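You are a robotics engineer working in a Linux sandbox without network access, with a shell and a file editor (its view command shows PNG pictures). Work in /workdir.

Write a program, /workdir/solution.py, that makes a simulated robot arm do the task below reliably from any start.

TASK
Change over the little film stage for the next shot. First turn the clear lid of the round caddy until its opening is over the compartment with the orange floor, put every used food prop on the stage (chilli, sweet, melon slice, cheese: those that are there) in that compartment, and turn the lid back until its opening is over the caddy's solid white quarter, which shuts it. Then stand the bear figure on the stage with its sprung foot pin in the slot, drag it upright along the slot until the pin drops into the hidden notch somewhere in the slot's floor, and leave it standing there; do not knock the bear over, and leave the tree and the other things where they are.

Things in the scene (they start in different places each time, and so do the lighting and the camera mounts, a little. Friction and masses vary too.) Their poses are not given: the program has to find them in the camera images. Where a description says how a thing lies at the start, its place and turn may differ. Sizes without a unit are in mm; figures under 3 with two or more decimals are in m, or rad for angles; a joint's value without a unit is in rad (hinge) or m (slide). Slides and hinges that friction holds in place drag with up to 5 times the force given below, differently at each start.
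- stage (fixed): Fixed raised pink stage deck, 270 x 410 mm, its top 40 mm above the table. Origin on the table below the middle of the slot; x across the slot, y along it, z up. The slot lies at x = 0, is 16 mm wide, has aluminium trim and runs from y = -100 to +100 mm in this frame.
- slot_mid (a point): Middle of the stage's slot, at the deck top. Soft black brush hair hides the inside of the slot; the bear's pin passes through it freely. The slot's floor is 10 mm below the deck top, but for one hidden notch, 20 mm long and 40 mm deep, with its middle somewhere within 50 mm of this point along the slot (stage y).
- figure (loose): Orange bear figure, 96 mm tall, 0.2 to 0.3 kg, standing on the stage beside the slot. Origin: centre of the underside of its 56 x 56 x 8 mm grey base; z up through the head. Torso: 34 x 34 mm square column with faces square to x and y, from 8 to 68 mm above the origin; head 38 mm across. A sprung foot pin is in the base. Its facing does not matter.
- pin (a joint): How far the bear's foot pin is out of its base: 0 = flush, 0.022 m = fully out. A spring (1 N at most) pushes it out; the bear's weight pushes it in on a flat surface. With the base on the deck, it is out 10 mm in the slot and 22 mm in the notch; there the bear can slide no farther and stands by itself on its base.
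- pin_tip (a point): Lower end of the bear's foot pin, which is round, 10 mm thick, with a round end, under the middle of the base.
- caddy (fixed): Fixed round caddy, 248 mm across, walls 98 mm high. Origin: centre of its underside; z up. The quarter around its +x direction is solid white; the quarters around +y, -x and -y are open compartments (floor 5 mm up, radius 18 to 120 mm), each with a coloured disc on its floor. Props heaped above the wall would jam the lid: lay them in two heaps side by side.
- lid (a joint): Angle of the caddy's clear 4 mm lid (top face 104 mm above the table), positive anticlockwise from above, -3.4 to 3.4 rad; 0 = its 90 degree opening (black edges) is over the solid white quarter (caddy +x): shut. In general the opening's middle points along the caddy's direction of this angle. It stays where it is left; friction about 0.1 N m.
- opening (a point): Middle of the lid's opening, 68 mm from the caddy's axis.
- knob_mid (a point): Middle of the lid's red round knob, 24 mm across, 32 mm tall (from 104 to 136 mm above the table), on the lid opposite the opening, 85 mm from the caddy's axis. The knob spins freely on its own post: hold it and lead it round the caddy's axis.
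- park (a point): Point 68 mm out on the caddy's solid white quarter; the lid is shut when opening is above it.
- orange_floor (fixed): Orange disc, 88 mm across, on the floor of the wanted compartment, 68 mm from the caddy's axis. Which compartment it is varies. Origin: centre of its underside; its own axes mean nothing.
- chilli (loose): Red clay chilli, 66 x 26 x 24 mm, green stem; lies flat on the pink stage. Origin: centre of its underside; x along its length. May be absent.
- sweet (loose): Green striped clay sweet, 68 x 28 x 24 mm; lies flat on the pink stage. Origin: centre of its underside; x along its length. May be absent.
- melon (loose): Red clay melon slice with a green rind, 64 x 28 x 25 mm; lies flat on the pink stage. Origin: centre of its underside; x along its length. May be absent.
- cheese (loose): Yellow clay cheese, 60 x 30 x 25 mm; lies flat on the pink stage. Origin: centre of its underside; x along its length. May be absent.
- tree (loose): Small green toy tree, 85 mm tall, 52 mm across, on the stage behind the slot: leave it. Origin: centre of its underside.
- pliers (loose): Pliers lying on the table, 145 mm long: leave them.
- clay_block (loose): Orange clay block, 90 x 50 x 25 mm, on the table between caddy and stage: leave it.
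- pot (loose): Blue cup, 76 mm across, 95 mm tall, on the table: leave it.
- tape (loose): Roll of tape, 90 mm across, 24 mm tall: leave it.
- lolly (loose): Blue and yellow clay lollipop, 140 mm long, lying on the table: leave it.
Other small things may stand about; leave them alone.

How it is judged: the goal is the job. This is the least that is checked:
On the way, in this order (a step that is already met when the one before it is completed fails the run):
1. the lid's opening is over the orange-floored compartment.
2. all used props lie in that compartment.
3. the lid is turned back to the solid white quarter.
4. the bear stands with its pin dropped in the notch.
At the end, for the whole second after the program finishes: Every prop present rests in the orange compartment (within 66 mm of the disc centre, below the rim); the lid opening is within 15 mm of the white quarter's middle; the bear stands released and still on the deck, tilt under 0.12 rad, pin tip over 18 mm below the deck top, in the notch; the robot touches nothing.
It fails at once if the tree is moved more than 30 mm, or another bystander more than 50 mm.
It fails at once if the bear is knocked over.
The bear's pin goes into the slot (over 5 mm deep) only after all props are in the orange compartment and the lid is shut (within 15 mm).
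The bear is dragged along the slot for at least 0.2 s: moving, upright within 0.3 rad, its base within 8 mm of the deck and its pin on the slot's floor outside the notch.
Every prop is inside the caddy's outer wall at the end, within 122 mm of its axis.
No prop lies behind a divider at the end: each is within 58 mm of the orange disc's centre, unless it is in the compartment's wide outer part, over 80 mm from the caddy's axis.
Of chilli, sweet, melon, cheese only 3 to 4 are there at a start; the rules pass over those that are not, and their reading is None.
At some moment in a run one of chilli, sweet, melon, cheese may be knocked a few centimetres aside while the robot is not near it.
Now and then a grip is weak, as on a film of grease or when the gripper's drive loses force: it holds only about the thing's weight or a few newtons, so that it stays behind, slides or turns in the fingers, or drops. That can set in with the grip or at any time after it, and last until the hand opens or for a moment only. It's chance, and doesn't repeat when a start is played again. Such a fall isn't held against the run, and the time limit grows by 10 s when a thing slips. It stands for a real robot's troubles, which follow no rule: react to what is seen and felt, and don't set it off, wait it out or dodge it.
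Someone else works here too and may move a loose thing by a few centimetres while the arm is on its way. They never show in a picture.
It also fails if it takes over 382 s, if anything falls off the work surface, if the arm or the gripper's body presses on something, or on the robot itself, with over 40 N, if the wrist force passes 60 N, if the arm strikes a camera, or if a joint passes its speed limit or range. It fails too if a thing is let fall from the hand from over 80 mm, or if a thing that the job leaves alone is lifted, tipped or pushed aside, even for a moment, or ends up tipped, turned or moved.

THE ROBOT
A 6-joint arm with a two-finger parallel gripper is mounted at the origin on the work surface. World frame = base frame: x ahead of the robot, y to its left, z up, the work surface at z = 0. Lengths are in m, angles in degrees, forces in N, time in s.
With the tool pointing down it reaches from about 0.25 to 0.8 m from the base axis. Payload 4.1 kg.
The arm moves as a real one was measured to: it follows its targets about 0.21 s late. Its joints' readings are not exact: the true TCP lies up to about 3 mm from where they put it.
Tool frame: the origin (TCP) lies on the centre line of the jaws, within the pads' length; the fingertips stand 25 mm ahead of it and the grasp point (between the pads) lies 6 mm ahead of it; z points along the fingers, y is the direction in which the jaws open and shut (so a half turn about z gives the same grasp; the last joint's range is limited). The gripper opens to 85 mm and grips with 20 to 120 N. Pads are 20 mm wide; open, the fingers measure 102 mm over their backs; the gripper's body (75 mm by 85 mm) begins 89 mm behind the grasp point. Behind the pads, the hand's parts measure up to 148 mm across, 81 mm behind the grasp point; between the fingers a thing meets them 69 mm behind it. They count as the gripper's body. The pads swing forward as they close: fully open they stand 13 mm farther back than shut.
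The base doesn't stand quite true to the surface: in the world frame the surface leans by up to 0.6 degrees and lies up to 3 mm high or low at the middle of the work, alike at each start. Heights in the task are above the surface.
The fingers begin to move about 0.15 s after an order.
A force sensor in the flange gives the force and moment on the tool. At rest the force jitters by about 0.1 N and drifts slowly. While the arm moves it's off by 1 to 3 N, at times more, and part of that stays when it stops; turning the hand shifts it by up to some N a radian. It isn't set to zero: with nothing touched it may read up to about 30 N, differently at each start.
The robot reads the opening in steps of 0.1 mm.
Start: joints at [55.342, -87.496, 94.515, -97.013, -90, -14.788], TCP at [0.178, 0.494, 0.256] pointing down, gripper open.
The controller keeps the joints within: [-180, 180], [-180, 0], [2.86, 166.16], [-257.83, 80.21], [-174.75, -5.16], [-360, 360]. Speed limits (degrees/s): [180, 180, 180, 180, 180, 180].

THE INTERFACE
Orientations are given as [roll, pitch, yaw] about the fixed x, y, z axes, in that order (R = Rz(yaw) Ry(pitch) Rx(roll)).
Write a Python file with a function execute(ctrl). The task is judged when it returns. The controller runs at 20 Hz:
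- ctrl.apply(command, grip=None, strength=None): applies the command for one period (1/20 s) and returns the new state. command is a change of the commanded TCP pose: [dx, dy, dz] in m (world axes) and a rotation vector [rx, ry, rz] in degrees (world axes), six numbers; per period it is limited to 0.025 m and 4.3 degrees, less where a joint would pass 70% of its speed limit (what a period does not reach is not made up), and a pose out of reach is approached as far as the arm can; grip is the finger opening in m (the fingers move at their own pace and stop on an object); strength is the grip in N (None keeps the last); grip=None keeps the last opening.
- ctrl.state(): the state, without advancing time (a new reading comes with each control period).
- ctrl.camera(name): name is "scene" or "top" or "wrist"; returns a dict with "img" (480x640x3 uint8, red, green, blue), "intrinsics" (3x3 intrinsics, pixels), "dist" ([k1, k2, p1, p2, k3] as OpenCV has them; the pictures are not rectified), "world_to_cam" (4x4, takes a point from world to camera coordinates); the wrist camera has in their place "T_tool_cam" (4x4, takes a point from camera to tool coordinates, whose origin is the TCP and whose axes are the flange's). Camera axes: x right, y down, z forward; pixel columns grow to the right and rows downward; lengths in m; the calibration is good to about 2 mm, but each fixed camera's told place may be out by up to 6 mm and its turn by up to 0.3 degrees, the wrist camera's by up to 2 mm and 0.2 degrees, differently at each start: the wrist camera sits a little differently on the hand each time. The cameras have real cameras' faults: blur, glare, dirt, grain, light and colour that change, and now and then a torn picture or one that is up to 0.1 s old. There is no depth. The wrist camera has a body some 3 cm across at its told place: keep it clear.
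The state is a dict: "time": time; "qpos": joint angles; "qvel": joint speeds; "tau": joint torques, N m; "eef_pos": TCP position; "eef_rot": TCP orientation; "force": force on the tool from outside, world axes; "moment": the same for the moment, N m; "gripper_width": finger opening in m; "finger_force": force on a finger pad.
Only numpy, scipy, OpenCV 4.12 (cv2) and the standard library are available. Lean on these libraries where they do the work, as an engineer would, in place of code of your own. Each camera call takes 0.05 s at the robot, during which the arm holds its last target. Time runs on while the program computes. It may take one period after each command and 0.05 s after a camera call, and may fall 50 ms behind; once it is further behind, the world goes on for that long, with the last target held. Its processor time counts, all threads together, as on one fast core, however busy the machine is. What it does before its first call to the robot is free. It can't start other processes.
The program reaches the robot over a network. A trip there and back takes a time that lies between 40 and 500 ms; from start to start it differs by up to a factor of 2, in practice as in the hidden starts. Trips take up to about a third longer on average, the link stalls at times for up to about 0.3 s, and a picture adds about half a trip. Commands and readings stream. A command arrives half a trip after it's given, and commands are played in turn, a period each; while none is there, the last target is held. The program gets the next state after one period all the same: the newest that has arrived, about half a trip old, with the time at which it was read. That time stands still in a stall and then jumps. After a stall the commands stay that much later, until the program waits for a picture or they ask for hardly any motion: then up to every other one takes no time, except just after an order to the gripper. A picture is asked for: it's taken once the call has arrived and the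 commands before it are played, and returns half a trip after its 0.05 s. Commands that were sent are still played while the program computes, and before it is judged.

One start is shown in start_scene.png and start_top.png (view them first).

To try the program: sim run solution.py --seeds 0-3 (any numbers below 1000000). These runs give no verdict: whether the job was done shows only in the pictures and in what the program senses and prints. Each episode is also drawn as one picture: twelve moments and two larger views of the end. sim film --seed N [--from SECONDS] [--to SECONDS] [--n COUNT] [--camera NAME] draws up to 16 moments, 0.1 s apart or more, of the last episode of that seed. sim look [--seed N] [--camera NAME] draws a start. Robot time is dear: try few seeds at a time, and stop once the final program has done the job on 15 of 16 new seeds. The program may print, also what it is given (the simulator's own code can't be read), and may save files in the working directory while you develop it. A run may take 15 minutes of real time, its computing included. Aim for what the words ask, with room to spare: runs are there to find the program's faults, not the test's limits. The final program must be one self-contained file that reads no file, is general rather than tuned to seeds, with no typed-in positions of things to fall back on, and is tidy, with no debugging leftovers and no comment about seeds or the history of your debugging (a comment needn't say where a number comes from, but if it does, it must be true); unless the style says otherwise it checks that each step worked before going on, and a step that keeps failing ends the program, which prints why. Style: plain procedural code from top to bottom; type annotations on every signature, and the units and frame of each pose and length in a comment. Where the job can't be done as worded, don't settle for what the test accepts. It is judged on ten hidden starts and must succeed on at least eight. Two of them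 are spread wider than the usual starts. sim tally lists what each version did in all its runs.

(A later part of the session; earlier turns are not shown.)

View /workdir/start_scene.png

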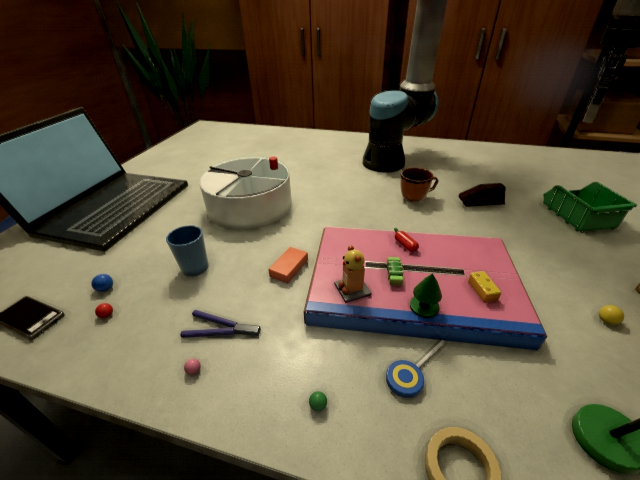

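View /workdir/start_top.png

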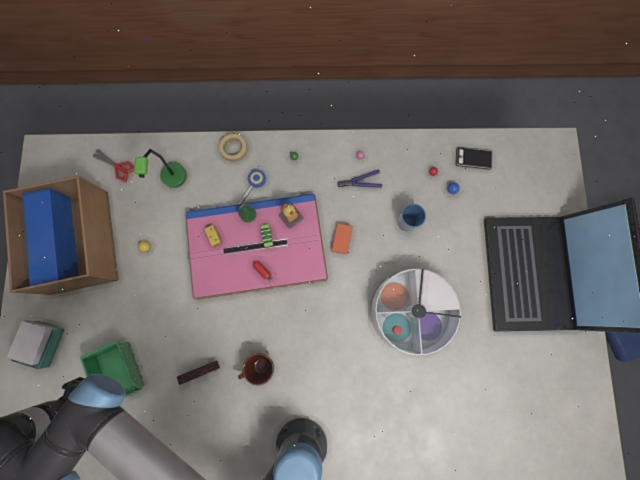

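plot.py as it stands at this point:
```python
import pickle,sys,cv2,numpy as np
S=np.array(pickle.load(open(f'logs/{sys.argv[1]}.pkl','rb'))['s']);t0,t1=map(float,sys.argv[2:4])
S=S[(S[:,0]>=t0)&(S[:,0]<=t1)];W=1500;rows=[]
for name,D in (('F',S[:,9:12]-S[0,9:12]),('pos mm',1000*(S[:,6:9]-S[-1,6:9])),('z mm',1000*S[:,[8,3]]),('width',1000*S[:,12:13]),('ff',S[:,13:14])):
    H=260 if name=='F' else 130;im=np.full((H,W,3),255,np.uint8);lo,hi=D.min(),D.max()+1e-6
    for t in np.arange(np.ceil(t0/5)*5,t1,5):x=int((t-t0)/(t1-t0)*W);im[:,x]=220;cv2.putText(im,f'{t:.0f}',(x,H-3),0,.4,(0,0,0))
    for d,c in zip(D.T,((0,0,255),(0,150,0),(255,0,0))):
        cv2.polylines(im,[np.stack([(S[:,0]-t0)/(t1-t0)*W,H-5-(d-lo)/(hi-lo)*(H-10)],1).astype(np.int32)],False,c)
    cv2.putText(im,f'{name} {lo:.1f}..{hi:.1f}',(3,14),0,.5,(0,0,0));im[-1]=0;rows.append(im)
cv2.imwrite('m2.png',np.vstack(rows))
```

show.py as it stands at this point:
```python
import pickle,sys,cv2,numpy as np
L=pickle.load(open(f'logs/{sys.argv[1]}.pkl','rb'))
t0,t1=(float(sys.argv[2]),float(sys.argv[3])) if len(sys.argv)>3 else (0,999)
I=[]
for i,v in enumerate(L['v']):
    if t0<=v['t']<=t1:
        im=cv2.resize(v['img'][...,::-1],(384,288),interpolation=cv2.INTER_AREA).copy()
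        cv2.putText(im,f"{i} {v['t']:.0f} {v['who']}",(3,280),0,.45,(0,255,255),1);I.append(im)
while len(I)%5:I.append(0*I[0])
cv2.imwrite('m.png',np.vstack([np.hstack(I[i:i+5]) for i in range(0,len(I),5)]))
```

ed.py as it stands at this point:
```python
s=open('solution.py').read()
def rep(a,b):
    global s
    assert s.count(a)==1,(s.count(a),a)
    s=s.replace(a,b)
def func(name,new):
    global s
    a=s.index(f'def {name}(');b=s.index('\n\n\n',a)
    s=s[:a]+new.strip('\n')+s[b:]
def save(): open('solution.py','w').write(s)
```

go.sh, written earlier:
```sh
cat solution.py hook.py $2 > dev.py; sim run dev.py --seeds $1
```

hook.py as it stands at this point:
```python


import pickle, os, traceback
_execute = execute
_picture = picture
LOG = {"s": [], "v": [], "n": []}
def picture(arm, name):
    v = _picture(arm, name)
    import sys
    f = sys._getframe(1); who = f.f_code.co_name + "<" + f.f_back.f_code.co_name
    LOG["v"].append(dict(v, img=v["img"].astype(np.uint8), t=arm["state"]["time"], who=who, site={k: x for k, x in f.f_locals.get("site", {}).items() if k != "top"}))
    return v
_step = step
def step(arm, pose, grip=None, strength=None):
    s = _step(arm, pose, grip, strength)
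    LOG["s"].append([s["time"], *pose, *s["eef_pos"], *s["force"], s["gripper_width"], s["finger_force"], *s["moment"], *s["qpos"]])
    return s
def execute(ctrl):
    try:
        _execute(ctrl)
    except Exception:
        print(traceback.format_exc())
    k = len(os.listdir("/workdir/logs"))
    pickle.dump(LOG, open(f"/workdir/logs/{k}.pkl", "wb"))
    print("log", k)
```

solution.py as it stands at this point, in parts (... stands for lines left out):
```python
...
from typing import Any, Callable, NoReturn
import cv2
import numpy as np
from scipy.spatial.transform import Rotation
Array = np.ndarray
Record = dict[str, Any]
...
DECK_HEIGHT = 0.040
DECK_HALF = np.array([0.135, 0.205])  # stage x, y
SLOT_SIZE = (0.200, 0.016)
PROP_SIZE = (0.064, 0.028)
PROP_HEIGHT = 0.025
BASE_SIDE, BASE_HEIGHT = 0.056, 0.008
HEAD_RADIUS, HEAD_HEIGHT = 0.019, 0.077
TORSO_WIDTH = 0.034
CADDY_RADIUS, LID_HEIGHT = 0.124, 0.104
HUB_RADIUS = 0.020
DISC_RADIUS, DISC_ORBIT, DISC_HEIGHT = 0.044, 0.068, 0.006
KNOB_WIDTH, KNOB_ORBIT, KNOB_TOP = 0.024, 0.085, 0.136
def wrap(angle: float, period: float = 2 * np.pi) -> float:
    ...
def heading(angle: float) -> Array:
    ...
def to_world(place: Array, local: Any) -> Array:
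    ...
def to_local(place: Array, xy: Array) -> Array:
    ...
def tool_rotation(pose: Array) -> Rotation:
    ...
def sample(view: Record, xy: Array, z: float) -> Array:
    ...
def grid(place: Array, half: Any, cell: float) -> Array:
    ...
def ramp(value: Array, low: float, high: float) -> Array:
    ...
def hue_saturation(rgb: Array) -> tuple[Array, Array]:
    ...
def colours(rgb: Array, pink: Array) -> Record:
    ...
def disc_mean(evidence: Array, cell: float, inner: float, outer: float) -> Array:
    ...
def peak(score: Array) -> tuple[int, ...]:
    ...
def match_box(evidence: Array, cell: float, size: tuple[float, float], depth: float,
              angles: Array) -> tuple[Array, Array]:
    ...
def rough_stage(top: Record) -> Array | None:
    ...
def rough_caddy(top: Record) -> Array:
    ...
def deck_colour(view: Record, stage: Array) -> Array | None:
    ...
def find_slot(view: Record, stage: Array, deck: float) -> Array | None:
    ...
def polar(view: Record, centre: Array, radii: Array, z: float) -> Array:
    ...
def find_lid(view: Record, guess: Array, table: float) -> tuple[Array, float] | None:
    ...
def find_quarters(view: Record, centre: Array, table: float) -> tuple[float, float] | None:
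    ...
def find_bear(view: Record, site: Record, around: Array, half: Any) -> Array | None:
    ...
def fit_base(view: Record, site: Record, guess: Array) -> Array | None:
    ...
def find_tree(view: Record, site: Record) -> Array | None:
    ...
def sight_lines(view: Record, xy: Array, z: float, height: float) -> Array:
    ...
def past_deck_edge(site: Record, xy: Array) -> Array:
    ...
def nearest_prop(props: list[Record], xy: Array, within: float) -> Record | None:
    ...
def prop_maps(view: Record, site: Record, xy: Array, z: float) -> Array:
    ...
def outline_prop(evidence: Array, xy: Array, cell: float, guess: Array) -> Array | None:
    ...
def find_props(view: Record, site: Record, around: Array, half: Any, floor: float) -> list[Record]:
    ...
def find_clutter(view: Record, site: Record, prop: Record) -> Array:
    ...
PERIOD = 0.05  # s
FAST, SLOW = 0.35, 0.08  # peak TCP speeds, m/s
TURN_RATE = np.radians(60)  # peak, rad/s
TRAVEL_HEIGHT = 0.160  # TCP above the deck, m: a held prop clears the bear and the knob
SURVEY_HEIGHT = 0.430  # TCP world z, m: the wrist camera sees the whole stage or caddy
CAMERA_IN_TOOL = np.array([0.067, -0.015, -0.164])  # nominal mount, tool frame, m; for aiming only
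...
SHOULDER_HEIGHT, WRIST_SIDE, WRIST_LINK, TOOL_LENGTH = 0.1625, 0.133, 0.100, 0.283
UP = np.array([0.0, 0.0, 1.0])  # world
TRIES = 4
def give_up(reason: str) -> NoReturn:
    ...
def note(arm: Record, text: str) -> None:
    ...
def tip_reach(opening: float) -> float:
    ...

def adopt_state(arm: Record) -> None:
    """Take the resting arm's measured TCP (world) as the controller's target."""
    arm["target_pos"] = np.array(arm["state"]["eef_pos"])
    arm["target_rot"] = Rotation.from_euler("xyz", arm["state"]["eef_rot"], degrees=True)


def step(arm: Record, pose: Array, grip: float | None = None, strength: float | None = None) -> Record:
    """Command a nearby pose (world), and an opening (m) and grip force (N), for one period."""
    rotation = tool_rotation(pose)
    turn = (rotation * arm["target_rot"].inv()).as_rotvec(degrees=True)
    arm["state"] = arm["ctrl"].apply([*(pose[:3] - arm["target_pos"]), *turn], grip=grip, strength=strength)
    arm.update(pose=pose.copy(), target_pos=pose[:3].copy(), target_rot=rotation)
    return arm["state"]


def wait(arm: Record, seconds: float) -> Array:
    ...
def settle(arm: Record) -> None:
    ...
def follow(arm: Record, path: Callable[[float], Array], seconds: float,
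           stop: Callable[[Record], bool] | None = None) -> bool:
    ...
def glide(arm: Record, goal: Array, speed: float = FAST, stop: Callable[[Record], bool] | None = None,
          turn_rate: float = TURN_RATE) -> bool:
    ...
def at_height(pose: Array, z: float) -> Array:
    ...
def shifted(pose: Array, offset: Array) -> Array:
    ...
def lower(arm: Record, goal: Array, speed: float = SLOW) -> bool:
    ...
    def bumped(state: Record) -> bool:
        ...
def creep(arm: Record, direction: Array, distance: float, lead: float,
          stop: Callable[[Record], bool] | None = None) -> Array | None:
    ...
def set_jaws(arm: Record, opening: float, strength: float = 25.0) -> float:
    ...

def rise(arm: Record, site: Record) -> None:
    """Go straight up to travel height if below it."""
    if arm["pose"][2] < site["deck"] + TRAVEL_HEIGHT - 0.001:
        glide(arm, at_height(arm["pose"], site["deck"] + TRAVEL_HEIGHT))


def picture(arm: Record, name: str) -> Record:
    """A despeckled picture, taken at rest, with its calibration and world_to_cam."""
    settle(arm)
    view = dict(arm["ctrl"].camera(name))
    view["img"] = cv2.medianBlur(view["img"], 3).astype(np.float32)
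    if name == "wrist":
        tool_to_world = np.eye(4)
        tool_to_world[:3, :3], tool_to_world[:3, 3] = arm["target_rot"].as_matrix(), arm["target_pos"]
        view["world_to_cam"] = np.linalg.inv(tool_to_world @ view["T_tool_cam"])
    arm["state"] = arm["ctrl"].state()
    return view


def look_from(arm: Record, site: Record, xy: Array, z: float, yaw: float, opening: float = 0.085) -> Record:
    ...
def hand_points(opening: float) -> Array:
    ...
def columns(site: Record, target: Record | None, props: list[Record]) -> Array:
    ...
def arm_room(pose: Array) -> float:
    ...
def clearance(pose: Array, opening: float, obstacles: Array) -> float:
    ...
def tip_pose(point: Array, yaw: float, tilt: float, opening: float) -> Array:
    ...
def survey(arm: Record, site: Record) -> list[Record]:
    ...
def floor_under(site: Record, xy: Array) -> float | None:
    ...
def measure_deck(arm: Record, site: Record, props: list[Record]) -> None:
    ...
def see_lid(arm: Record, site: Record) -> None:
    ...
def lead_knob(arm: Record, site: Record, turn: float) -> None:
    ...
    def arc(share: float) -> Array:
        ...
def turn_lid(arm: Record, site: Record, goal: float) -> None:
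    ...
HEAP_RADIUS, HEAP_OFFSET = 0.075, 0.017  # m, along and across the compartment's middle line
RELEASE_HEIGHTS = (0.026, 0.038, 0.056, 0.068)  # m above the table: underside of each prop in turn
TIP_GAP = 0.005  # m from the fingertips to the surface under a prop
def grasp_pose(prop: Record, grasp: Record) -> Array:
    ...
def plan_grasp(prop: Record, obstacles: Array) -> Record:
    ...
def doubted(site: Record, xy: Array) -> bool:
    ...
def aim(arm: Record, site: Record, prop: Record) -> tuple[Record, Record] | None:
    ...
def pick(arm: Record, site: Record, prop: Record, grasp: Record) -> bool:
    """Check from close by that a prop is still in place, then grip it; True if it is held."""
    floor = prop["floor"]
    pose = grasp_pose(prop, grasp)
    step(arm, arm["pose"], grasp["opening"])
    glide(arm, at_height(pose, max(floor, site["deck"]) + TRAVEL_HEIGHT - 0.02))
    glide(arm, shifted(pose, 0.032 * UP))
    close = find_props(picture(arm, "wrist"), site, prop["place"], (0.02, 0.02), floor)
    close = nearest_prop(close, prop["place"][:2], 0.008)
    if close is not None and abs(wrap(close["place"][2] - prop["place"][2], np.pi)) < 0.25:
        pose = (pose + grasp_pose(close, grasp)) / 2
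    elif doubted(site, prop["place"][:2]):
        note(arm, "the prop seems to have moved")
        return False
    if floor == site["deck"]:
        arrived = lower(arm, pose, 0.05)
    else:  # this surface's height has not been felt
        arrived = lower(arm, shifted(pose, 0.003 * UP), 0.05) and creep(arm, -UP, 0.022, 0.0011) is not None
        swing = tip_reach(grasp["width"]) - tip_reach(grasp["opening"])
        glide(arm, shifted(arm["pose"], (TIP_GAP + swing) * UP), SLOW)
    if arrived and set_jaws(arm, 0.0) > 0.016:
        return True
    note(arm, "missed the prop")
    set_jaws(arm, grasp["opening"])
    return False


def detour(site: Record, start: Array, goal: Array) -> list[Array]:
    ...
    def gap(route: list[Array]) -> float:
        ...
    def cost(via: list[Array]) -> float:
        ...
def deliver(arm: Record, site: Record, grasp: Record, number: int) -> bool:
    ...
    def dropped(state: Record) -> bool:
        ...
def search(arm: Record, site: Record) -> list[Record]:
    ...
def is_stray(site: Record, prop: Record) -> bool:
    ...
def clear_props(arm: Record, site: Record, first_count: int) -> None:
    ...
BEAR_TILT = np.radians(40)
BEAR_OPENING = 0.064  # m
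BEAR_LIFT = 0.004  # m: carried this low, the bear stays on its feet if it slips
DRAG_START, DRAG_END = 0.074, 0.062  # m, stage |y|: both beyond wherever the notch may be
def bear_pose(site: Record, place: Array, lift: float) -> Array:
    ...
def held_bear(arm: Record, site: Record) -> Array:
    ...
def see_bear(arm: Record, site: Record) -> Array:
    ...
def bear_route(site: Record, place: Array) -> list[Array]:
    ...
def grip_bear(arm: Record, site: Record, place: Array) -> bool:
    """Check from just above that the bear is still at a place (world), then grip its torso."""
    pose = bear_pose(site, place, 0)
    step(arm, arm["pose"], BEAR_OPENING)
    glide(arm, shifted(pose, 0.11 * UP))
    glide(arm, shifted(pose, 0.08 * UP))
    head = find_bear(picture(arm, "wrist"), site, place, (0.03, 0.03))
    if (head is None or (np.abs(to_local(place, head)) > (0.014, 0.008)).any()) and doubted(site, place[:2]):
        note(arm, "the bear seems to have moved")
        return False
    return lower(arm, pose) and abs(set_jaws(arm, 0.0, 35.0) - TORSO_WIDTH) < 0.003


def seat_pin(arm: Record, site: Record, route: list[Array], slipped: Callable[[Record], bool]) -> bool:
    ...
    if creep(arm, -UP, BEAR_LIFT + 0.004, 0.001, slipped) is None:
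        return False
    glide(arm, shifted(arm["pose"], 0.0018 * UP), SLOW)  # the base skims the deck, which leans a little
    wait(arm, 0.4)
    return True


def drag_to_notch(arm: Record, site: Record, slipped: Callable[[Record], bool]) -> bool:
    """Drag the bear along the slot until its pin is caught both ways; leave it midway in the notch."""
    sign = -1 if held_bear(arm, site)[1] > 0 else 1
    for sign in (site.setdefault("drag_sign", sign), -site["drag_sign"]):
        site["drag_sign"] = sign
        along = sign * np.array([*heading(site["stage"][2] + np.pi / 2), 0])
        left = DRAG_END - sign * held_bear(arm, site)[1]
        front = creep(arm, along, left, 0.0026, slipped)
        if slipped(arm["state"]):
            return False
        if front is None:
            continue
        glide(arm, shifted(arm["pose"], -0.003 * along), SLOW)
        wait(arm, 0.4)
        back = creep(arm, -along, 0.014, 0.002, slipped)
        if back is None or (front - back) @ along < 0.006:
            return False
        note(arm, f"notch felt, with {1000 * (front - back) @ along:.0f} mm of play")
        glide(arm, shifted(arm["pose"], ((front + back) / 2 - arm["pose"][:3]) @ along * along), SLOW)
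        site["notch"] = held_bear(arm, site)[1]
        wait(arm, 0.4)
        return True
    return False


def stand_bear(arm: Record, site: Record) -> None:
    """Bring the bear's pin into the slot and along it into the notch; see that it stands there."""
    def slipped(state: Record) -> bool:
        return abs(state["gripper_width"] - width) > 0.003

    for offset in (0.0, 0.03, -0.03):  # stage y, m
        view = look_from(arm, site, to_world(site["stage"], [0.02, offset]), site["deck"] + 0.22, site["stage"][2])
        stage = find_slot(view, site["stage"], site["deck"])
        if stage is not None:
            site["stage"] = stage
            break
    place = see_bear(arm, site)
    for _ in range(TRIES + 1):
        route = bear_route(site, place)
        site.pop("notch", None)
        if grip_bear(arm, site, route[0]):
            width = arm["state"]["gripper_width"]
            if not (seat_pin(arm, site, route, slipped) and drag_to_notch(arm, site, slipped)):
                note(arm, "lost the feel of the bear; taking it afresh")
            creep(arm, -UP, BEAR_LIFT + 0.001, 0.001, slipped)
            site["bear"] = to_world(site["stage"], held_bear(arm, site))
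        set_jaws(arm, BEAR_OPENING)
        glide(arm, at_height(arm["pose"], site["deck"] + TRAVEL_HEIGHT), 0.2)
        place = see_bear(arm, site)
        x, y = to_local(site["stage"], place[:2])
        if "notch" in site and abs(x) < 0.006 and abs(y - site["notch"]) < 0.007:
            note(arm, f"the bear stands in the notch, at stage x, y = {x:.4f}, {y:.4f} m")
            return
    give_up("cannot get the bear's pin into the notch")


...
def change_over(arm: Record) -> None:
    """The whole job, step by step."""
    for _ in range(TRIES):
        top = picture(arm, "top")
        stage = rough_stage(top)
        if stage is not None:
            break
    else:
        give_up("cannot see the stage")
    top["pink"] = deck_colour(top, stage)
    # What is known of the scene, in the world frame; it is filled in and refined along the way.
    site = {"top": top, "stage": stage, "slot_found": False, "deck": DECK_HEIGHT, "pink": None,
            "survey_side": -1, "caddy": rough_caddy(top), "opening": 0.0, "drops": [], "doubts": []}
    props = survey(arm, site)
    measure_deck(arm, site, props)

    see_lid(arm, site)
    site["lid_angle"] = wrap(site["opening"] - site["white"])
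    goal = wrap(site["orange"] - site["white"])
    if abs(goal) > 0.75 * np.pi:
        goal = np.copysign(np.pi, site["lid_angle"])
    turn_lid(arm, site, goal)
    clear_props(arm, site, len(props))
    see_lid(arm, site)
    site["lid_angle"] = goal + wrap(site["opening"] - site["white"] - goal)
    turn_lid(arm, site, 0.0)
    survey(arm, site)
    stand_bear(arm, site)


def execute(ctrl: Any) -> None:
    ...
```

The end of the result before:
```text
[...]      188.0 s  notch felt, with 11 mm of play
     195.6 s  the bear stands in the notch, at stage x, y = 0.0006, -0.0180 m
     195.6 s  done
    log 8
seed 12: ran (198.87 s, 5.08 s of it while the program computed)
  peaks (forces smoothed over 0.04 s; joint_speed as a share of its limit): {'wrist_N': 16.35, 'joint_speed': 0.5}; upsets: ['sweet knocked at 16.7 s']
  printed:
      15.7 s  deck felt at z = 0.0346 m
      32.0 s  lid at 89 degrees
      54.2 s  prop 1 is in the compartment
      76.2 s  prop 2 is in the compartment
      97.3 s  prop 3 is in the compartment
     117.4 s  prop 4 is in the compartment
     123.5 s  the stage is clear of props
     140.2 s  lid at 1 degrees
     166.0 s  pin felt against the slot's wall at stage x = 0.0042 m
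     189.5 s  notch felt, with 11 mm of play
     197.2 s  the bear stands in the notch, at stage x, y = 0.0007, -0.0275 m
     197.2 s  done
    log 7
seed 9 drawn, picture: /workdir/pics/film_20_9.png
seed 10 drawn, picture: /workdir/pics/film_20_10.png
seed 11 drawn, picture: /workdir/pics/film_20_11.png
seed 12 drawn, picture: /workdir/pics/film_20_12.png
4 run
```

```bash
cd /workdir; python3 plot.py 9 168 262; python3 show.py 9 160 340; sim film --seed 9 --from 172 --to 258 --n 12 --camera wrist
```

View /workdir/m2.png

View /workdir/m.png

```text
picture: /workdir/pics/part_2_9.png
```

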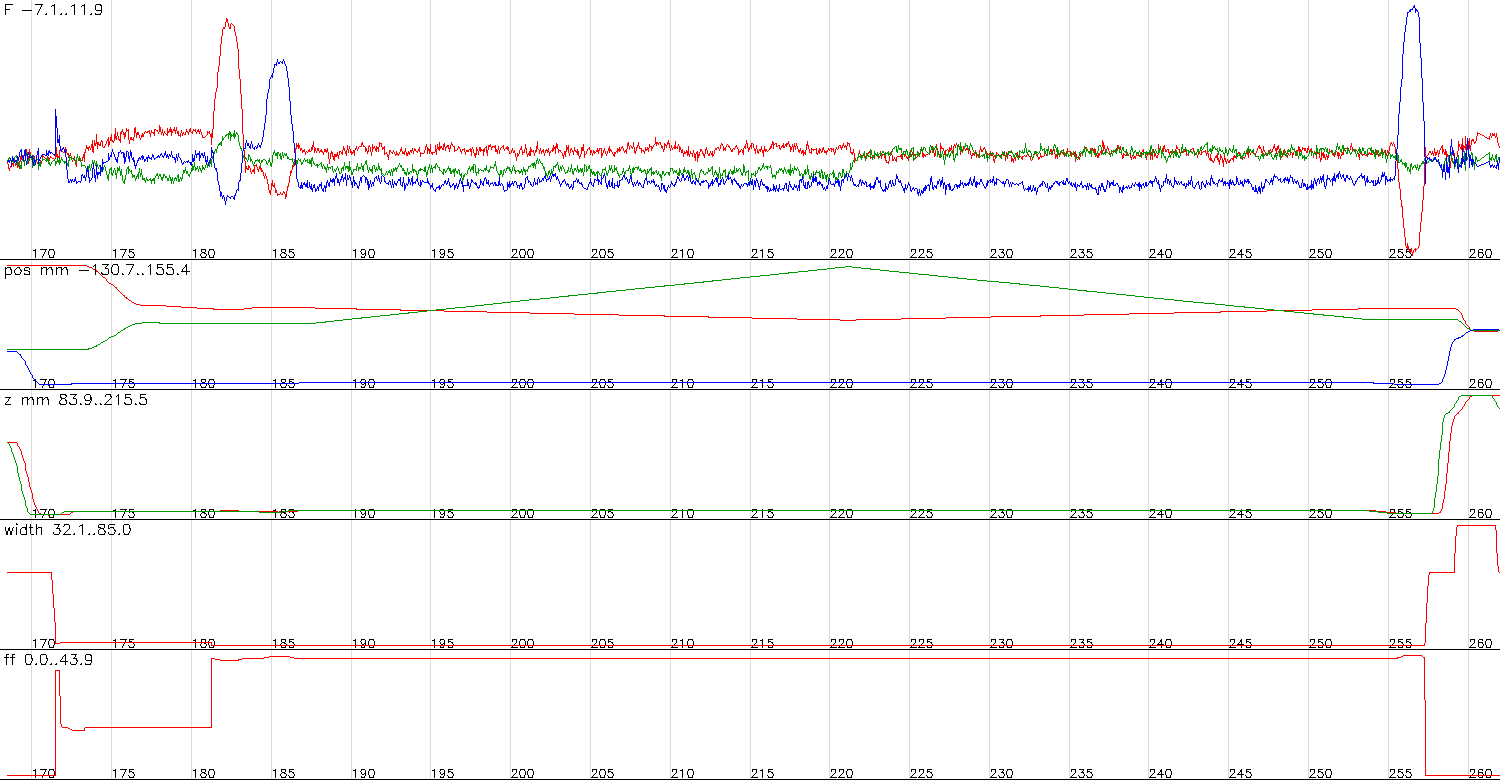

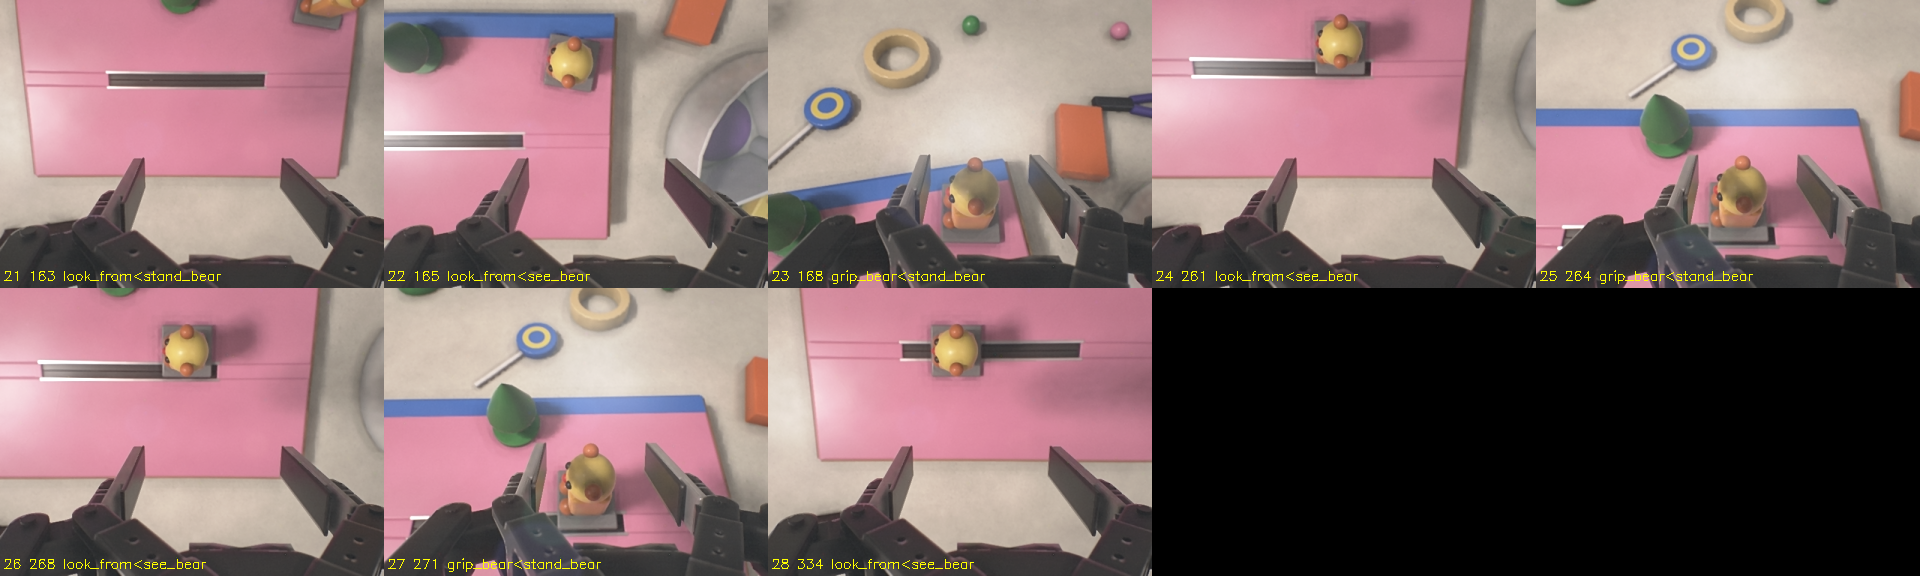

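View /workdir/pics/part_2_9.png

```bash
cd /workdir; python3 plot.py 9 170 188; python3 - <<'E'
import pickle,numpy as np,glob
for k in range(len(glob.glob('logs/*'))):
    S=np.array(pickle.load(open(f'logs/{k}.pkl','rb'))['s'])
    h=(S[:,13]>0.5);e=np.flatnonzero(np.diff(np.r_[0,h,0]));o=[]
    for a,b in zip(e[::2],e[1::2]):
        if b-a>12:o.append(f"{S[a,0]:.0f}:w{S[a+6:b-2,12].min()*1e3:.1f}-{S[a+6:b-2,12].max()*1e3:.1f} f{S[a+6:b-2,13].min():.0f}-{S[a+6:b-2,13].max():.0f}")
    print(k,' | '.join(o))
E
```

View /workdir/m2.png

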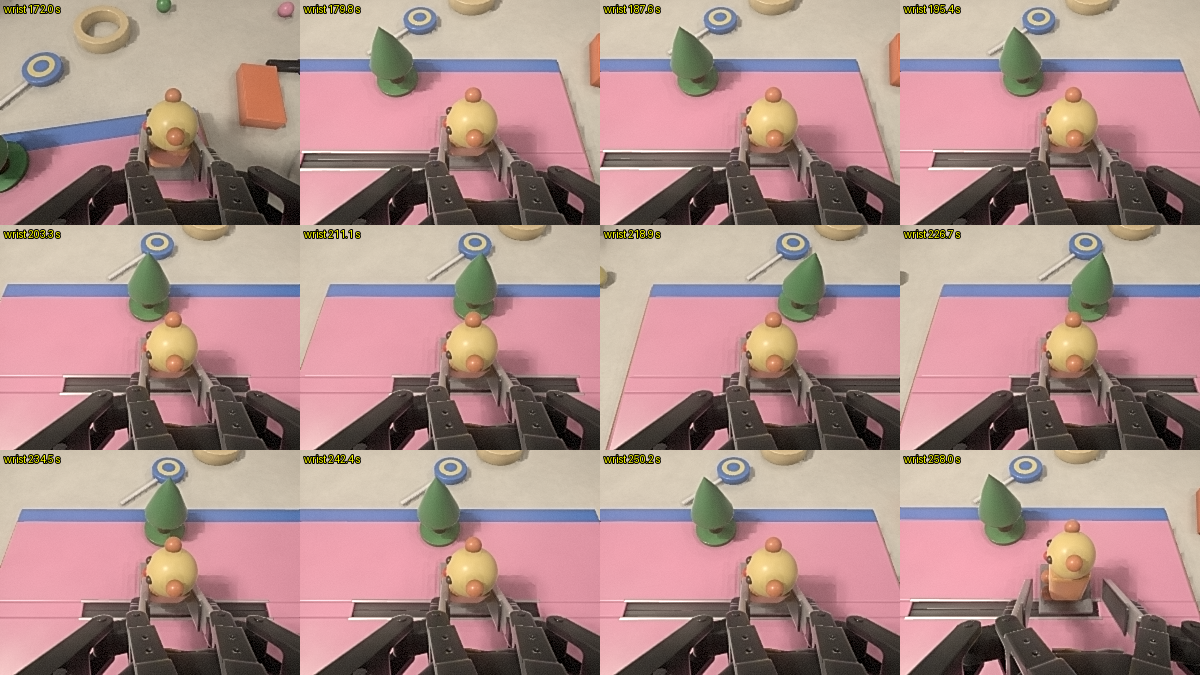

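```text
0 14:w0.0-0.0 f3-6 | 25:w20.8-23.4 f8-46 | 47:w25.4-25.4 f26-27 | 72:w24.4-24.4 f27-27 | 96:w26.5-26.5 f25-26 | 117:w28.6-28.6 f26-26 | 140:w20.8-23.4 f8-46 | 163:w32.6-32.6 f37-39
1 13:w0.0-0.0 f4-9 | 21:w20.8-23.2 f9-46 | 39:w26.5-26.5 f26-26 | 61:w24.4-24.4 f27-27 | 97:w56.0-56.0 f2-7 | 99:w28.2-28.3 f28-31 | 125:w20.8-23.2 f9-46 | 146:w32.6-32.6 f37-39
2 13:w0.0-0.0 f2-10 | 25:w20.7-23.2 f9-46 | 48:w24.9-26.8 f4-32 | 72:w26.4-26.4 f26-26 | 95:w28.6-28.6 f25-25 | 118:w20.6-23.2 f9-46 | 134:w20.7-23.2 f9-46 | 154:w32.4-33.3 f19-45
3 14:w0.0-0.0 f3-8 | 23:w20.7-23.2 f9-46 | 48:w28.3-28.3 f27-28 | 71:w26.5-26.5 f25-26 | 93:w24.4-24.4 f26-27 | 114:w25.5-25.5 f26-26 | 137:w20.7-23.2 f9-46 | 165:w32.6-32.6 f38-39
4 14:w0.0-0.0 f5-14 | 22:w20.7-23.2 f9-46 | 42:w25.3-25.3 f27-27 | 67:w25.9-27.8 f4-32 | 89:w24.4-24.4 f26-27 | 114:w20.6-23.2 f9-46 | 138:w32.6-32.6 f37-44 | 169:w32.6-32.6 f37-39
5 14:w0.0-0.0 f5-11 | 26:w20.7-23.2 f9-46 | 50:w24.4-24.4 f26-27 | 73:w27.9-28.7 f23-33 | 94:w26.4-26.4 f26-26 | 116:w25.5-25.5 f26-26 | 139:w20.6-23.2 f8-46 | 156:w20.7-23.2 f9-46
6 15:w-0.0--0.0 f2-8 | 27:w22.2-22.2 f23-23 | 28:w25.5-25.5 f1-1 | 47:w26.4-26.4 f26-26 | 69:w24.4-24.4 f27-27 | 91:w25.5-25.5 f25-26 | 115:w22.2-22.2 f23-23 | 116:w25.5-25.5 f1-1 | 140:w32.6-32.6 f37-39
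7 14:w0.0-0.0 f4-7 | 25:w25.5-25.5 f2-2 | 44:w26.4-26.4 f26-27 | 67:w28.4-28.4 f26-26 | 88:w25.4-25.4 f27-27 | 109:w24.4-24.4 f27-27 | 133:w25.5-25.5 f2-2 | 154:w32.8-32.8 f38-39
8 13:w0.0-0.0 f5-12 | 23:w25.5-25.5 f3-3 | 43:w25.4-25.4 f26-27 | 66:w24.4-24.4 f26-26 | 87:w28.4-28.4 f26-26 | 109:w26.5-26.5 f25-26 | 133:w25.5-25.5 f3-3 | 153:w32.6-32.6 f37-39
9 15:w0.0-0.0 f4-9 | 27:w22.2-22.2 f23-23 | 28:w25.5-25.5 f2-2 | 51:w24.4-24.4 f26-27 | 73:w26.4-26.4 f26-27 | 96:w28.6-28.6 f25-26 | 118:w25.5-25.5 f26-26 | 141:w22.1-22.1 f23-23 | 143:w25.5-25.5 f2-2 | 172:w32.1-33.4 f16-44 | 274:w32.6-32.6 f37-39
```

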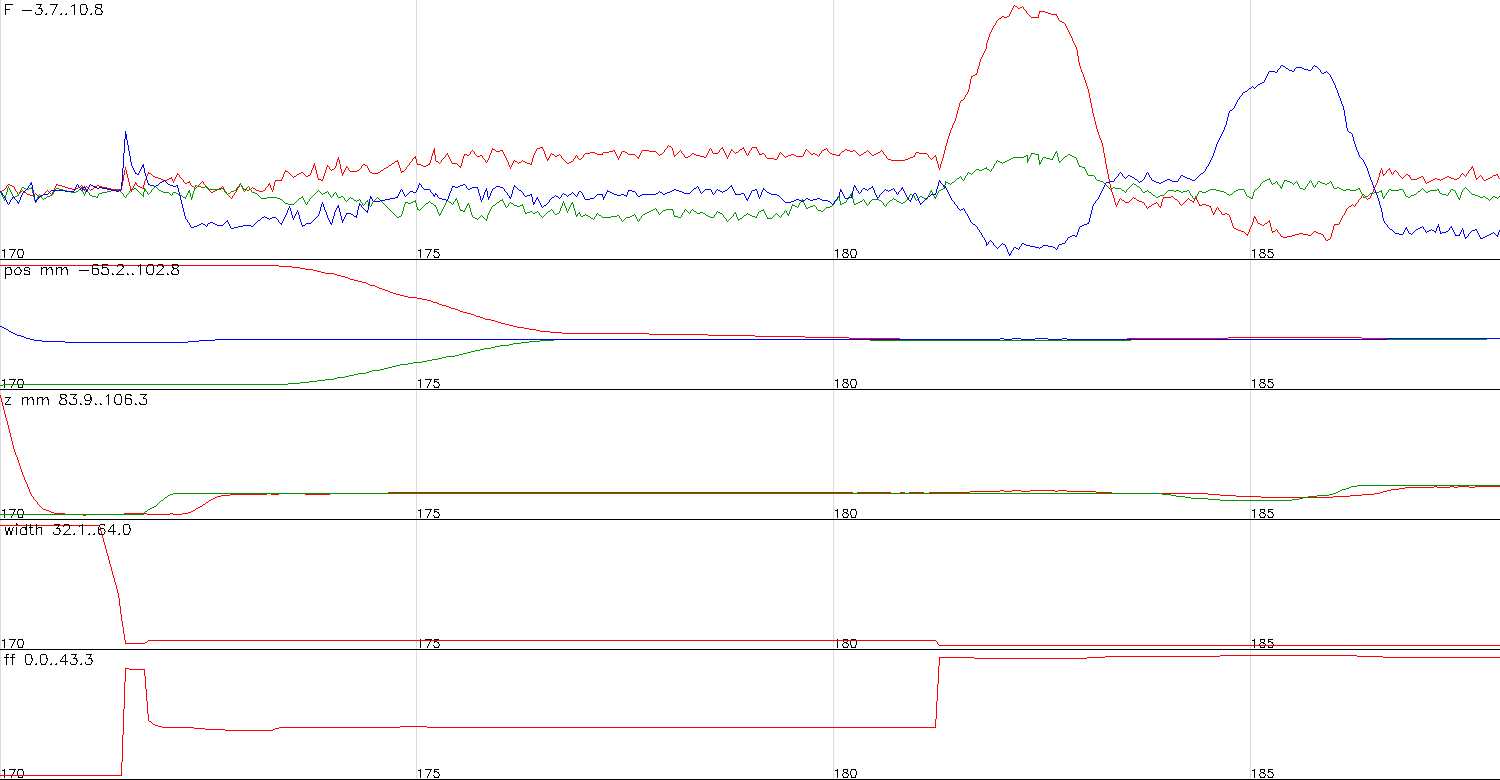

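```bash
cd /workdir; python3 - <<'E'
import pickle,numpy as np,glob
np.set_printoptions(precision=1,suppress=True,linewidth=200)
for k,a,b in ((2,47,58),(4,66,76),(5,72,82),(2,153,180),(1,99,110)):
    S=np.array(pickle.load(open(f'logs/{k}.pkl','rb'))['s']);S=S[(S[:,0]>a)&(S[:,0]<b)];print(k);l=-9
    for r in S:
        if abs(r[13]-l)>3: l=r[13];print('  ',round(r[0],2),r[6:9]*1000,round(r[12]*1000,1),round(r[13]))
E
sim film --seed 6 --from 154 --to 170 --n 8 --camera wrist
```

```text
2
   47.01 [457.2 225.1  65.6] 56.0 0
   48.22 [457.4 225.1  64.4] 25.5 26
   49.02 [457.2 225.   84.4] 26.8 4
   49.04 [457.3 225.1  88.8] 24.9 32
   57.8 [ 496.9 -236.7   49.9] 25.5 25
   57.86 [ 496.9 -236.7   49.9] 33.4 0
4
   66.01 [571.9  95.2  66. ] 56.0 0
   66.75 [571.9  95.2  65.7] 26.5 23
   66.8 [572.   95.2  65.9] 26.4 26
   69.96 [ 561.8 -249.9  196.2] 27.8 4
   70.0 [ 561.6 -256.9  196.2] 26.0 25
   70.05 [ 561.2 -264.7  196.2] 25.9 32
   75.36 [ 548.5 -311.8   63.4] 31.8 0
5
   72.03 [425.1  40.9  64.9] 56.0 0
   72.52 [425.2  40.9  65. ] 28.6 26
   74.2 [426.7  34.5 194.6] 28.7 23
   74.28 [427.9  29.5 195. ] 27.9 33
   81.28 [ 492.2 -226.9   62.6] 31.5 0
2
   153.02 [507.6 143.   97.7] 64.0 0
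   154.34 [507.7 143.   83.5] 32.6 38
   159.33 [433.4 157.2  87.1] 33.3 23
   159.49 [432.9 157.2  87.1] 33.3 20
   159.88 [431.8 157.3  87.3] 32.4 43
1
   99.02 [595.3 447.5  17.9] 56.0 0
   99.42 [595.5 447.5  22.5] 30.5 24
   99.62 [595.4 447.5  22.4] 28.2 31
   100.12 [595.1 447.4  36.6] 28.3 28
   109.98 [ 518.8 -387.7   79.8] 34.3 0
picture: /workdir/pics/part_3_6.png
```

```bash
cd /workdir; cat > e3.py <<'E'
from ed import *
rep('''def picture(arm: Record, name: str) -> Record:
    """A despeckled picture, taken at rest, with its calibration and world_to_cam."""
    settle(arm)
''','''def picture(arm: Record, name: str, at_rest: bool = True) -> Record:
    """A despeckled picture with its calibration and world_to_cam; what is in the hand needs no rest."""
    if at_rest:
        settle(arm)
''')
rep('''def rise(''','''def grip(arm: Record, opening: float, strength: float) -> float:
    """Close the jaws with a force (N), afresh from an opening (m) if they are weak; return the width (m)."""
    width = set_jaws(arm, 0.0, strength)
    if width > 0.01 and arm["state"]["finger_force"] < 0.7 * strength:
        note(arm, "weak grip; closing afresh")
        set_jaws(arm, opening, strength)
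        width = set_jaws(arm, 0.0, strength)
    return width


def rise(''')
rep('if arrived and set_jaws(arm, 0.0) > 0.016:','if arrived and grip(arm, grasp["opening"], 25.0) > 0.016:')
rep('abs(set_jaws(arm, 0.0, 35.0) - TORSO_WIDTH) < 0.003','abs(grip(arm, BEAR_OPENING, 40.0) - TORSO_WIDTH) < 0.0035')
rep('''def step(arm: Record, pose: Array, grip: float | None = None, strength: float | None = None) -> Record:''','''def step(arm: Record, pose: Array, opening: float | None = None, strength: float | None = None) -> Record:''')
rep('''    arm["state"] = arm["ctrl"].apply([*(pose[:3] - arm["target_pos"]), *turn], grip=grip, strength=strength)''','''    arm["state"] = arm["ctrl"].apply([*(pose[:3] - arm["target_pos"]), *turn], opening, strength)''')
func('seat_pin','''
def foot_patch(arm: Record, site: Record) -> Array:
    """A picture, fixed to the hand, of where the held bear's torso meets its base; 0.5 mm a row."""
    pose = arm["pose"]
    place = np.array([*to_world(site["stage"], held_bear(arm, site)), pose[3]])
    base_top = site["deck"] + BASE_HEIGHT + pose[2] - bear_pose(site, place, 0)[2]  # world z, m
    place[:2] = to_world(place, [-TORSO_WIDTH / 2, 0])
    return sample(picture(arm, "wrist", at_rest=False), grid(place, (0.02, 0.012), 0.0005), base_top)


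def sits_true(arm: Record, site: Record, gripped: Array) -> bool:
    """Whether the bear's foot is within 4 mm of where it was in the hand in an earlier foot patch."""
    for _ in range(2):
        match = cv2.matchTemplate(foot_patch(arm, site), gripped[20:-20], cv2.TM_CCOEFF_NORMED)
        if match.max() > 0.5 and abs(np.argmax(match) - 20) <= 8:
            return True
    note(arm, "the bear has shifted in the fingers")
    return False


def seat_pin(arm: Record, site: Record, route: list[Array], slipped: Callable[[Record], bool]) -> bool:
    """Carry the bear along a route (world), feel its pin into the slot and stand it there."""
    gripped = foot_patch(arm, site)
    glide(arm, bear_pose(site, route[0], BEAR_LIFT), SLOW)
    for start, end in zip(route, route[1:]):
        # Short hops, so that a bear that turns in the fingers is seen long before it would topple.
        hops = np.ceil(max(np.linalg.norm(end[:2] - start[:2]) / 0.016, abs(end[2] - start[2]) / 0.3) - 0.01)
        for place in np.linspace(start, end, int(hops) + 1)[1:]:
            if not (glide(arm, bear_pose(site, place, BEAR_LIFT), 0.05, slipped, np.radians(35))
                    and sits_true(arm, site, gripped)):
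                return False
    wait(arm, 0.3)
    x = held_bear(arm, site)[0]
    across = np.array([*heading(site["stage"][2]), 0]) * (-1 if x > 0 else 1)  # world
    if creep(arm, across, abs(x) + 0.008, 0.0018, slipped) is None or not sits_true(arm, site, gripped):
        return False
    note(arm, f"pin felt against the slot's wall at stage x = {held_bear(arm, site)[0]:.4f} m")
    glide(arm, shifted(arm["pose"], -0.003 * across), SLOW)
    wait(arm, 0.4)
    if creep(arm, -UP, BEAR_LIFT + 0.004, 0.001, slipped) is None:
        return False
    glide(arm, shifted(arm["pose"], 0.0018 * UP), SLOW)  # the base skims the deck, which leans a little
    wait(arm, 0.4)
    return True
''')
func('drag_to_notch','''
def drag_to_notch(arm: Record, site: Record, slipped: Callable[[Record], bool]) -> float | None:
    """Drag the bear along the slot until its pin is caught both ways; return the notch's stage y (m)."""
    y = held_bear(arm, site)[1]
    if site["drag_sign"] * y > DRAG_END - 0.004:
        site["drag_sign"] *= -1
    along = site["drag_sign"] * np.array([*heading(site["stage"][2] + np.pi / 2), 0])  # world
    front = creep(arm, along, DRAG_END - site["drag_sign"] * y, 0.0033, slipped)
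    if front is None:
        return None
    glide(arm, shifted(arm["pose"], -0.003 * along), SLOW)
    wait(arm, 0.4)
    back = creep(arm, -along, 0.014, 0.002, slipped)
    if back is None or (front - back) @ along < 0.006:
        return None
    note(arm, f"notch felt, with {1000 * (front - back) @ along:.0f} mm of play")
    glide(arm, shifted(arm["pose"], ((front + back) / 2 - arm["pose"][:3]) @ along * along), SLOW)
    return held_bear(arm, site)[1]
''')
func('stand_bear','''
def move_bear(arm: Record, site: Record, route: list[Array]) -> float | None:
    """Take the gripped bear as far as the grip holds and set it down; return the notch's stage y (m)."""
    firm = arm["state"]

    def slipped(state: Record) -> bool:
        return (abs(state["gripper_width"] - firm["gripper_width"]) > 0.003
                or state["finger_force"] < 0.65 * firm["finger_force"])

    notch = drag_to_notch(arm, site, slipped) if seat_pin(arm, site, route, slipped) else None
    if notch is None:
        note(arm, "lost the feel of the bear; taking it afresh")
    wait(arm, 0.4)
    standing = bear_pose(site, route[0], 0)[2]  # TCP world z, m
    creep(arm, -UP, arm["pose"][2] - standing + (0.0005 if notch is None else 0.003), 0.001)
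    site["bear"] = to_world(site["stage"], held_bear(arm, site))
    return notch


def stand_bear(arm: Record, site: Record) -> None:
    """Bring the bear's pin into the slot and along it into the notch; see that it stands there."""
    for y in (0.0, 0.03, -0.03):  # stage, m
        view = look_from(arm, site, to_world(site["stage"], [0.02, y]), site["deck"] + 0.22, site["stage"][2])
        stage = find_slot(view, site["stage"], site["deck"])
        if stage is not None:
            site["stage"] = stage
            break
    place = see_bear(arm, site)
    for _ in range(TRIES + 2):
        route = bear_route(site, place)
        notch = move_bear(arm, site, route) if grip_bear(arm, site, route[0]) else None
        set_jaws(arm, BEAR_OPENING)
        glide(arm, at_height(arm["pose"], site["deck"] + TRAVEL_HEIGHT), 0.2)
        place = see_bear(arm, site)
        x, y = to_local(site["stage"], place[:2])
        if notch is not None and abs(x) < 0.006 and abs(y - notch) < 0.007:
            note(arm, f"the bear stands in the notch, at stage x, y = {x:.4f}, {y:.4f} m")
            return
    give_up("cannot get the bear's pin into the notch")
''')
rep('"doubts": []}','"doubts": [],\n            "drag_sign": 1}')
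save()
E
python3 e3.py; python3 - <<'E'
h=open('/workdir/hook.py').read()
h=h.replace("def picture(arm, name):\n    v = _picture(arm, name)","def picture(arm, name, at_rest=True):\n    v = _picture(arm, name, at_rest)")
h=h.replace("def execute(ctrl):",'''_fp = foot_patch
def foot_patch(arm, site):
    p = _fp(arm, site)
    import sys
    if sys._getframe(1).f_code.co_name == "seat_pin": LOG["ref"] = p
    m = cv2.matchTemplate(p, LOG["ref"][20:-20], cv2.TM_CCOEFF_NORMED)
    LOG["n"].append((round(arm["state"]["time"]), int(np.argmax(m)) - 20, round(float(m.max()), 2)))
    return p
def execute(ctrl):''').replace('print("log", k)','print("log", k, "foot", [n[1:] for n in LOG["n"]])')
open('/workdir/hook.py','w').write(h)
E
cat > inj.py <<'E'


_deliver = deliver
_step2 = step
INJ = {"n": 0, "on": None}
def deliver(arm, site, grasp, number):
    INJ["n"] += 1
    INJ["on"] = (site, {1: 0.27, 3: 0.125}.get(INJ["n"]))
    r = _deliver(arm, site, grasp, number)
    INJ["on"] = None
    return r
def step(arm, pose, opening=None, strength=None):
    if INJ["on"] and INJ["on"][1] and np.linalg.norm(pose[:2] - INJ["on"][0]["caddy"]) < INJ["on"][1]:
        INJ["on"] = None; INJ["t"] = 4; opening = 0.045
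        print("inject drop at", pose[:2])
    elif INJ.get("t"):
        INJ["t"] -= 1
        if not INJ["t"]: opening = 0.0
    return _step2(arm, pose, opening, strength)
E
sh go.sh 13-14 inj.py; sh go.sh 15-17
```

```text
seed 13: ran (268.67 s, 15.7 s of it while the program computed)
  peaks (forces smoothed over 0.04 s; joint_speed as a share of its limit): {'wrist_N': 21.58, 'joint_speed': 0.5}; upsets: ['chilli knocked at 49.1 s']
  printed:
      16.1 s  deck felt at z = 0.0357 m
      35.7 s  lid at 89 degrees
      48.2 s  the prop slipped out
      69.2 s  prop 1 is in the compartment
    inject drop at [ 0.41556046 -0.20757217]
      87.5 s  the prop slipped out
     109.7 s  prop 2 is in the compartment
     161.7 s  prop 3 is in the compartment
     188.8 s  the stage is clear of props
     208.0 s  lid at 2 degrees
     235.5 s  pin felt against the slot's wall at stage x = -0.0029 m
     259.0 s  notch felt, with 11 mm of play
     266.9 s  the bear stands in the notch, at stage x, y = -0.0004, -0.0188 m
     266.9 s  done
    log 11 foot [(0, 1.0), (0, 0.99), (1, 0.94), (2, 0.9), (1, 0.92), (1, 0.9), (2, 0.89)]
seed 14: ran (274.47 s, 11.22 s of it while the program computed)
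  peaks (forces smoothed over 0.04 s; joint_speed as a share of its limit): {'wrist_N': 41.96, 'joint_speed': 0.49}; upsets: ['cheese knocked at 46.0 s']
  printed:
      15.0 s  deck felt at z = 0.0356 m
      31.9 s  lid at -90 degrees
    inject drop at [ 0.40783892 -0.11375441]
      48.8 s  the prop slipped out
      72.2 s  prop 1 is in the compartment
    inject drop at [ 0.43957875 -0.24676161]
      89.6 s  the prop slipped out
     111.7 s  prop 2 is in the compartment
     147.2 s  prop 3 is in the compartment
     184.9 s  prop 4 is in the compartment
     193.2 s  the stage is clear of props
     211.3 s  lid at -1 degrees
     238.4 s  pin felt against the slot's wall at stage x = 0.0034 m
     265.0 s  notch felt, with 11 mm of play
     272.8 s  the bear stands in the notch, at stage x, y = 0.0009, 0.0048 m
     272.8 s  done
    log 10 foot [(0, 1.0), (0, 0.99), (0, 0.99), (0, 0.99), (0, 0.99), (0, 0.99), (0, 0.99)]
seed 13 drawn, picture: /workdir/pics/film_22_13.png
seed 14 drawn, picture: /workdir/pics/film_22_14.png
2 run
seed 15: ran (233.66 s, 5.74 s of it while the program computed)
  peaks (forces smoothed over 0.04 s; joint_speed as a share of its limit): {'wrist_N': 34.83, 'joint_speed': 0.47}; upsets: ['melon knocked at 33.0 s']
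  printed:
      14.8 s  deck felt at z = 0.0367 m
      35.1 s  lid at 180 degrees
      57.1 s  prop 1 is in the compartment
      79.6 s  prop 2 is in the compartment
      95.0 s  the prop slipped out
     115.9 s  prop 3 is in the compartment
     138.3 s  prop 4 is in the compartment
     144.8 s  the stage is clear of props
     166.8 s  lid at -1 degrees
     194.1 s  pin felt against the slot's wall at stage x = 0.0020 m
     224.1 s  notch felt, with 11 mm of play
     232.0 s  the bear stands in the notch, at stage x, y = 0.0008, -0.0177 m
     232.0 s  done
    log 13 foot [(0, 1.0), (0, 0.97), (1, 0.89), (2, 0.82), (4, 0.74), (5, 0.72)]
seed 16: ran (251.83 s, 5.31 s of it while the program computed)
  peaks (forces smoothed over 0.04 s; joint_speed as a share of its limit): {'wrist_N': 18.63, 'joint_speed': 0.48}
  printed:
      16.6 s  deck felt at z = 0.0351 m
      38.2 s  lid at -179 degrees
      62.1 s  prop 1 is in the compartment
      86.1 s  prop 2 is in the compartment
     108.4 s  prop 3 is in the compartment
     132.1 s  prop 4 is in the compartment
     139.3 s  the stage is clear of props
     162.3 s  lid at -1 degrees
     178.5 s  lost the feel of the bear; taking it afresh
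     207.4 s  pin felt against the slot's wall at stage x = -0.0026 m
     241.7 s  notch felt, with 11 mm of play
     250.1 s  the bear stands in the notch, at stage x, y = -0.0001, 0.0321 m
     250.1 s  done
    log 14 foot [(0, 1.0), (0, 1.0), (0, 0.93), (0, 0.98), (1, 0.86), (2, 0.9), (0, 0.95), (2, 0.85), (3, 0.82)]
seed 17: ran (180.6 s, 8.37 s of it while the program computed)
  peaks (forces smoothed over 0.04 s; joint_speed as a share of its limit): {'wrist_N': 20.31, 'joint_speed': 0.38}; upsets: ['melon knocked at 38.8 s']
  printed:
      16.4 s  deck felt at z = 0.0351 m
      32.8 s  lid at 90 degrees
      56.2 s  prop 1 is in the compartment
      79.0 s  prop 2 is in the compartment
     100.7 s  prop 3 is in the compartment
     123.4 s  prop 4 is in the compartment
     131.6 s  the prop is not there, or there is no room for the fingers
     139.1 s  the prop is not there, or there is no room for the fingers
     146.1 s  the prop is not there, or there is no room for the fingers
     151.9 s  the prop is not there, or there is no room for the fingers
     158.3 s  the prop is not there, or there is no room for the fingers
     164.3 s  the prop is not there, or there is no room for the fingers
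     171.3 s  the prop is not there, or there is no room for the fingers
     178.8 s  the prop is not there, or there is no room for the fingers
     178.8 s  giving up: cannot get the props into the compartment
    log 12 foot []
seed 15 drawn, picture: /workdir/pics/film_25_15.png
seed 16 drawn, picture: /workdir/pics/film_25_16.png
seed 17 drawn, picture: /workdir/pics/film_25_17.png
3 run
```

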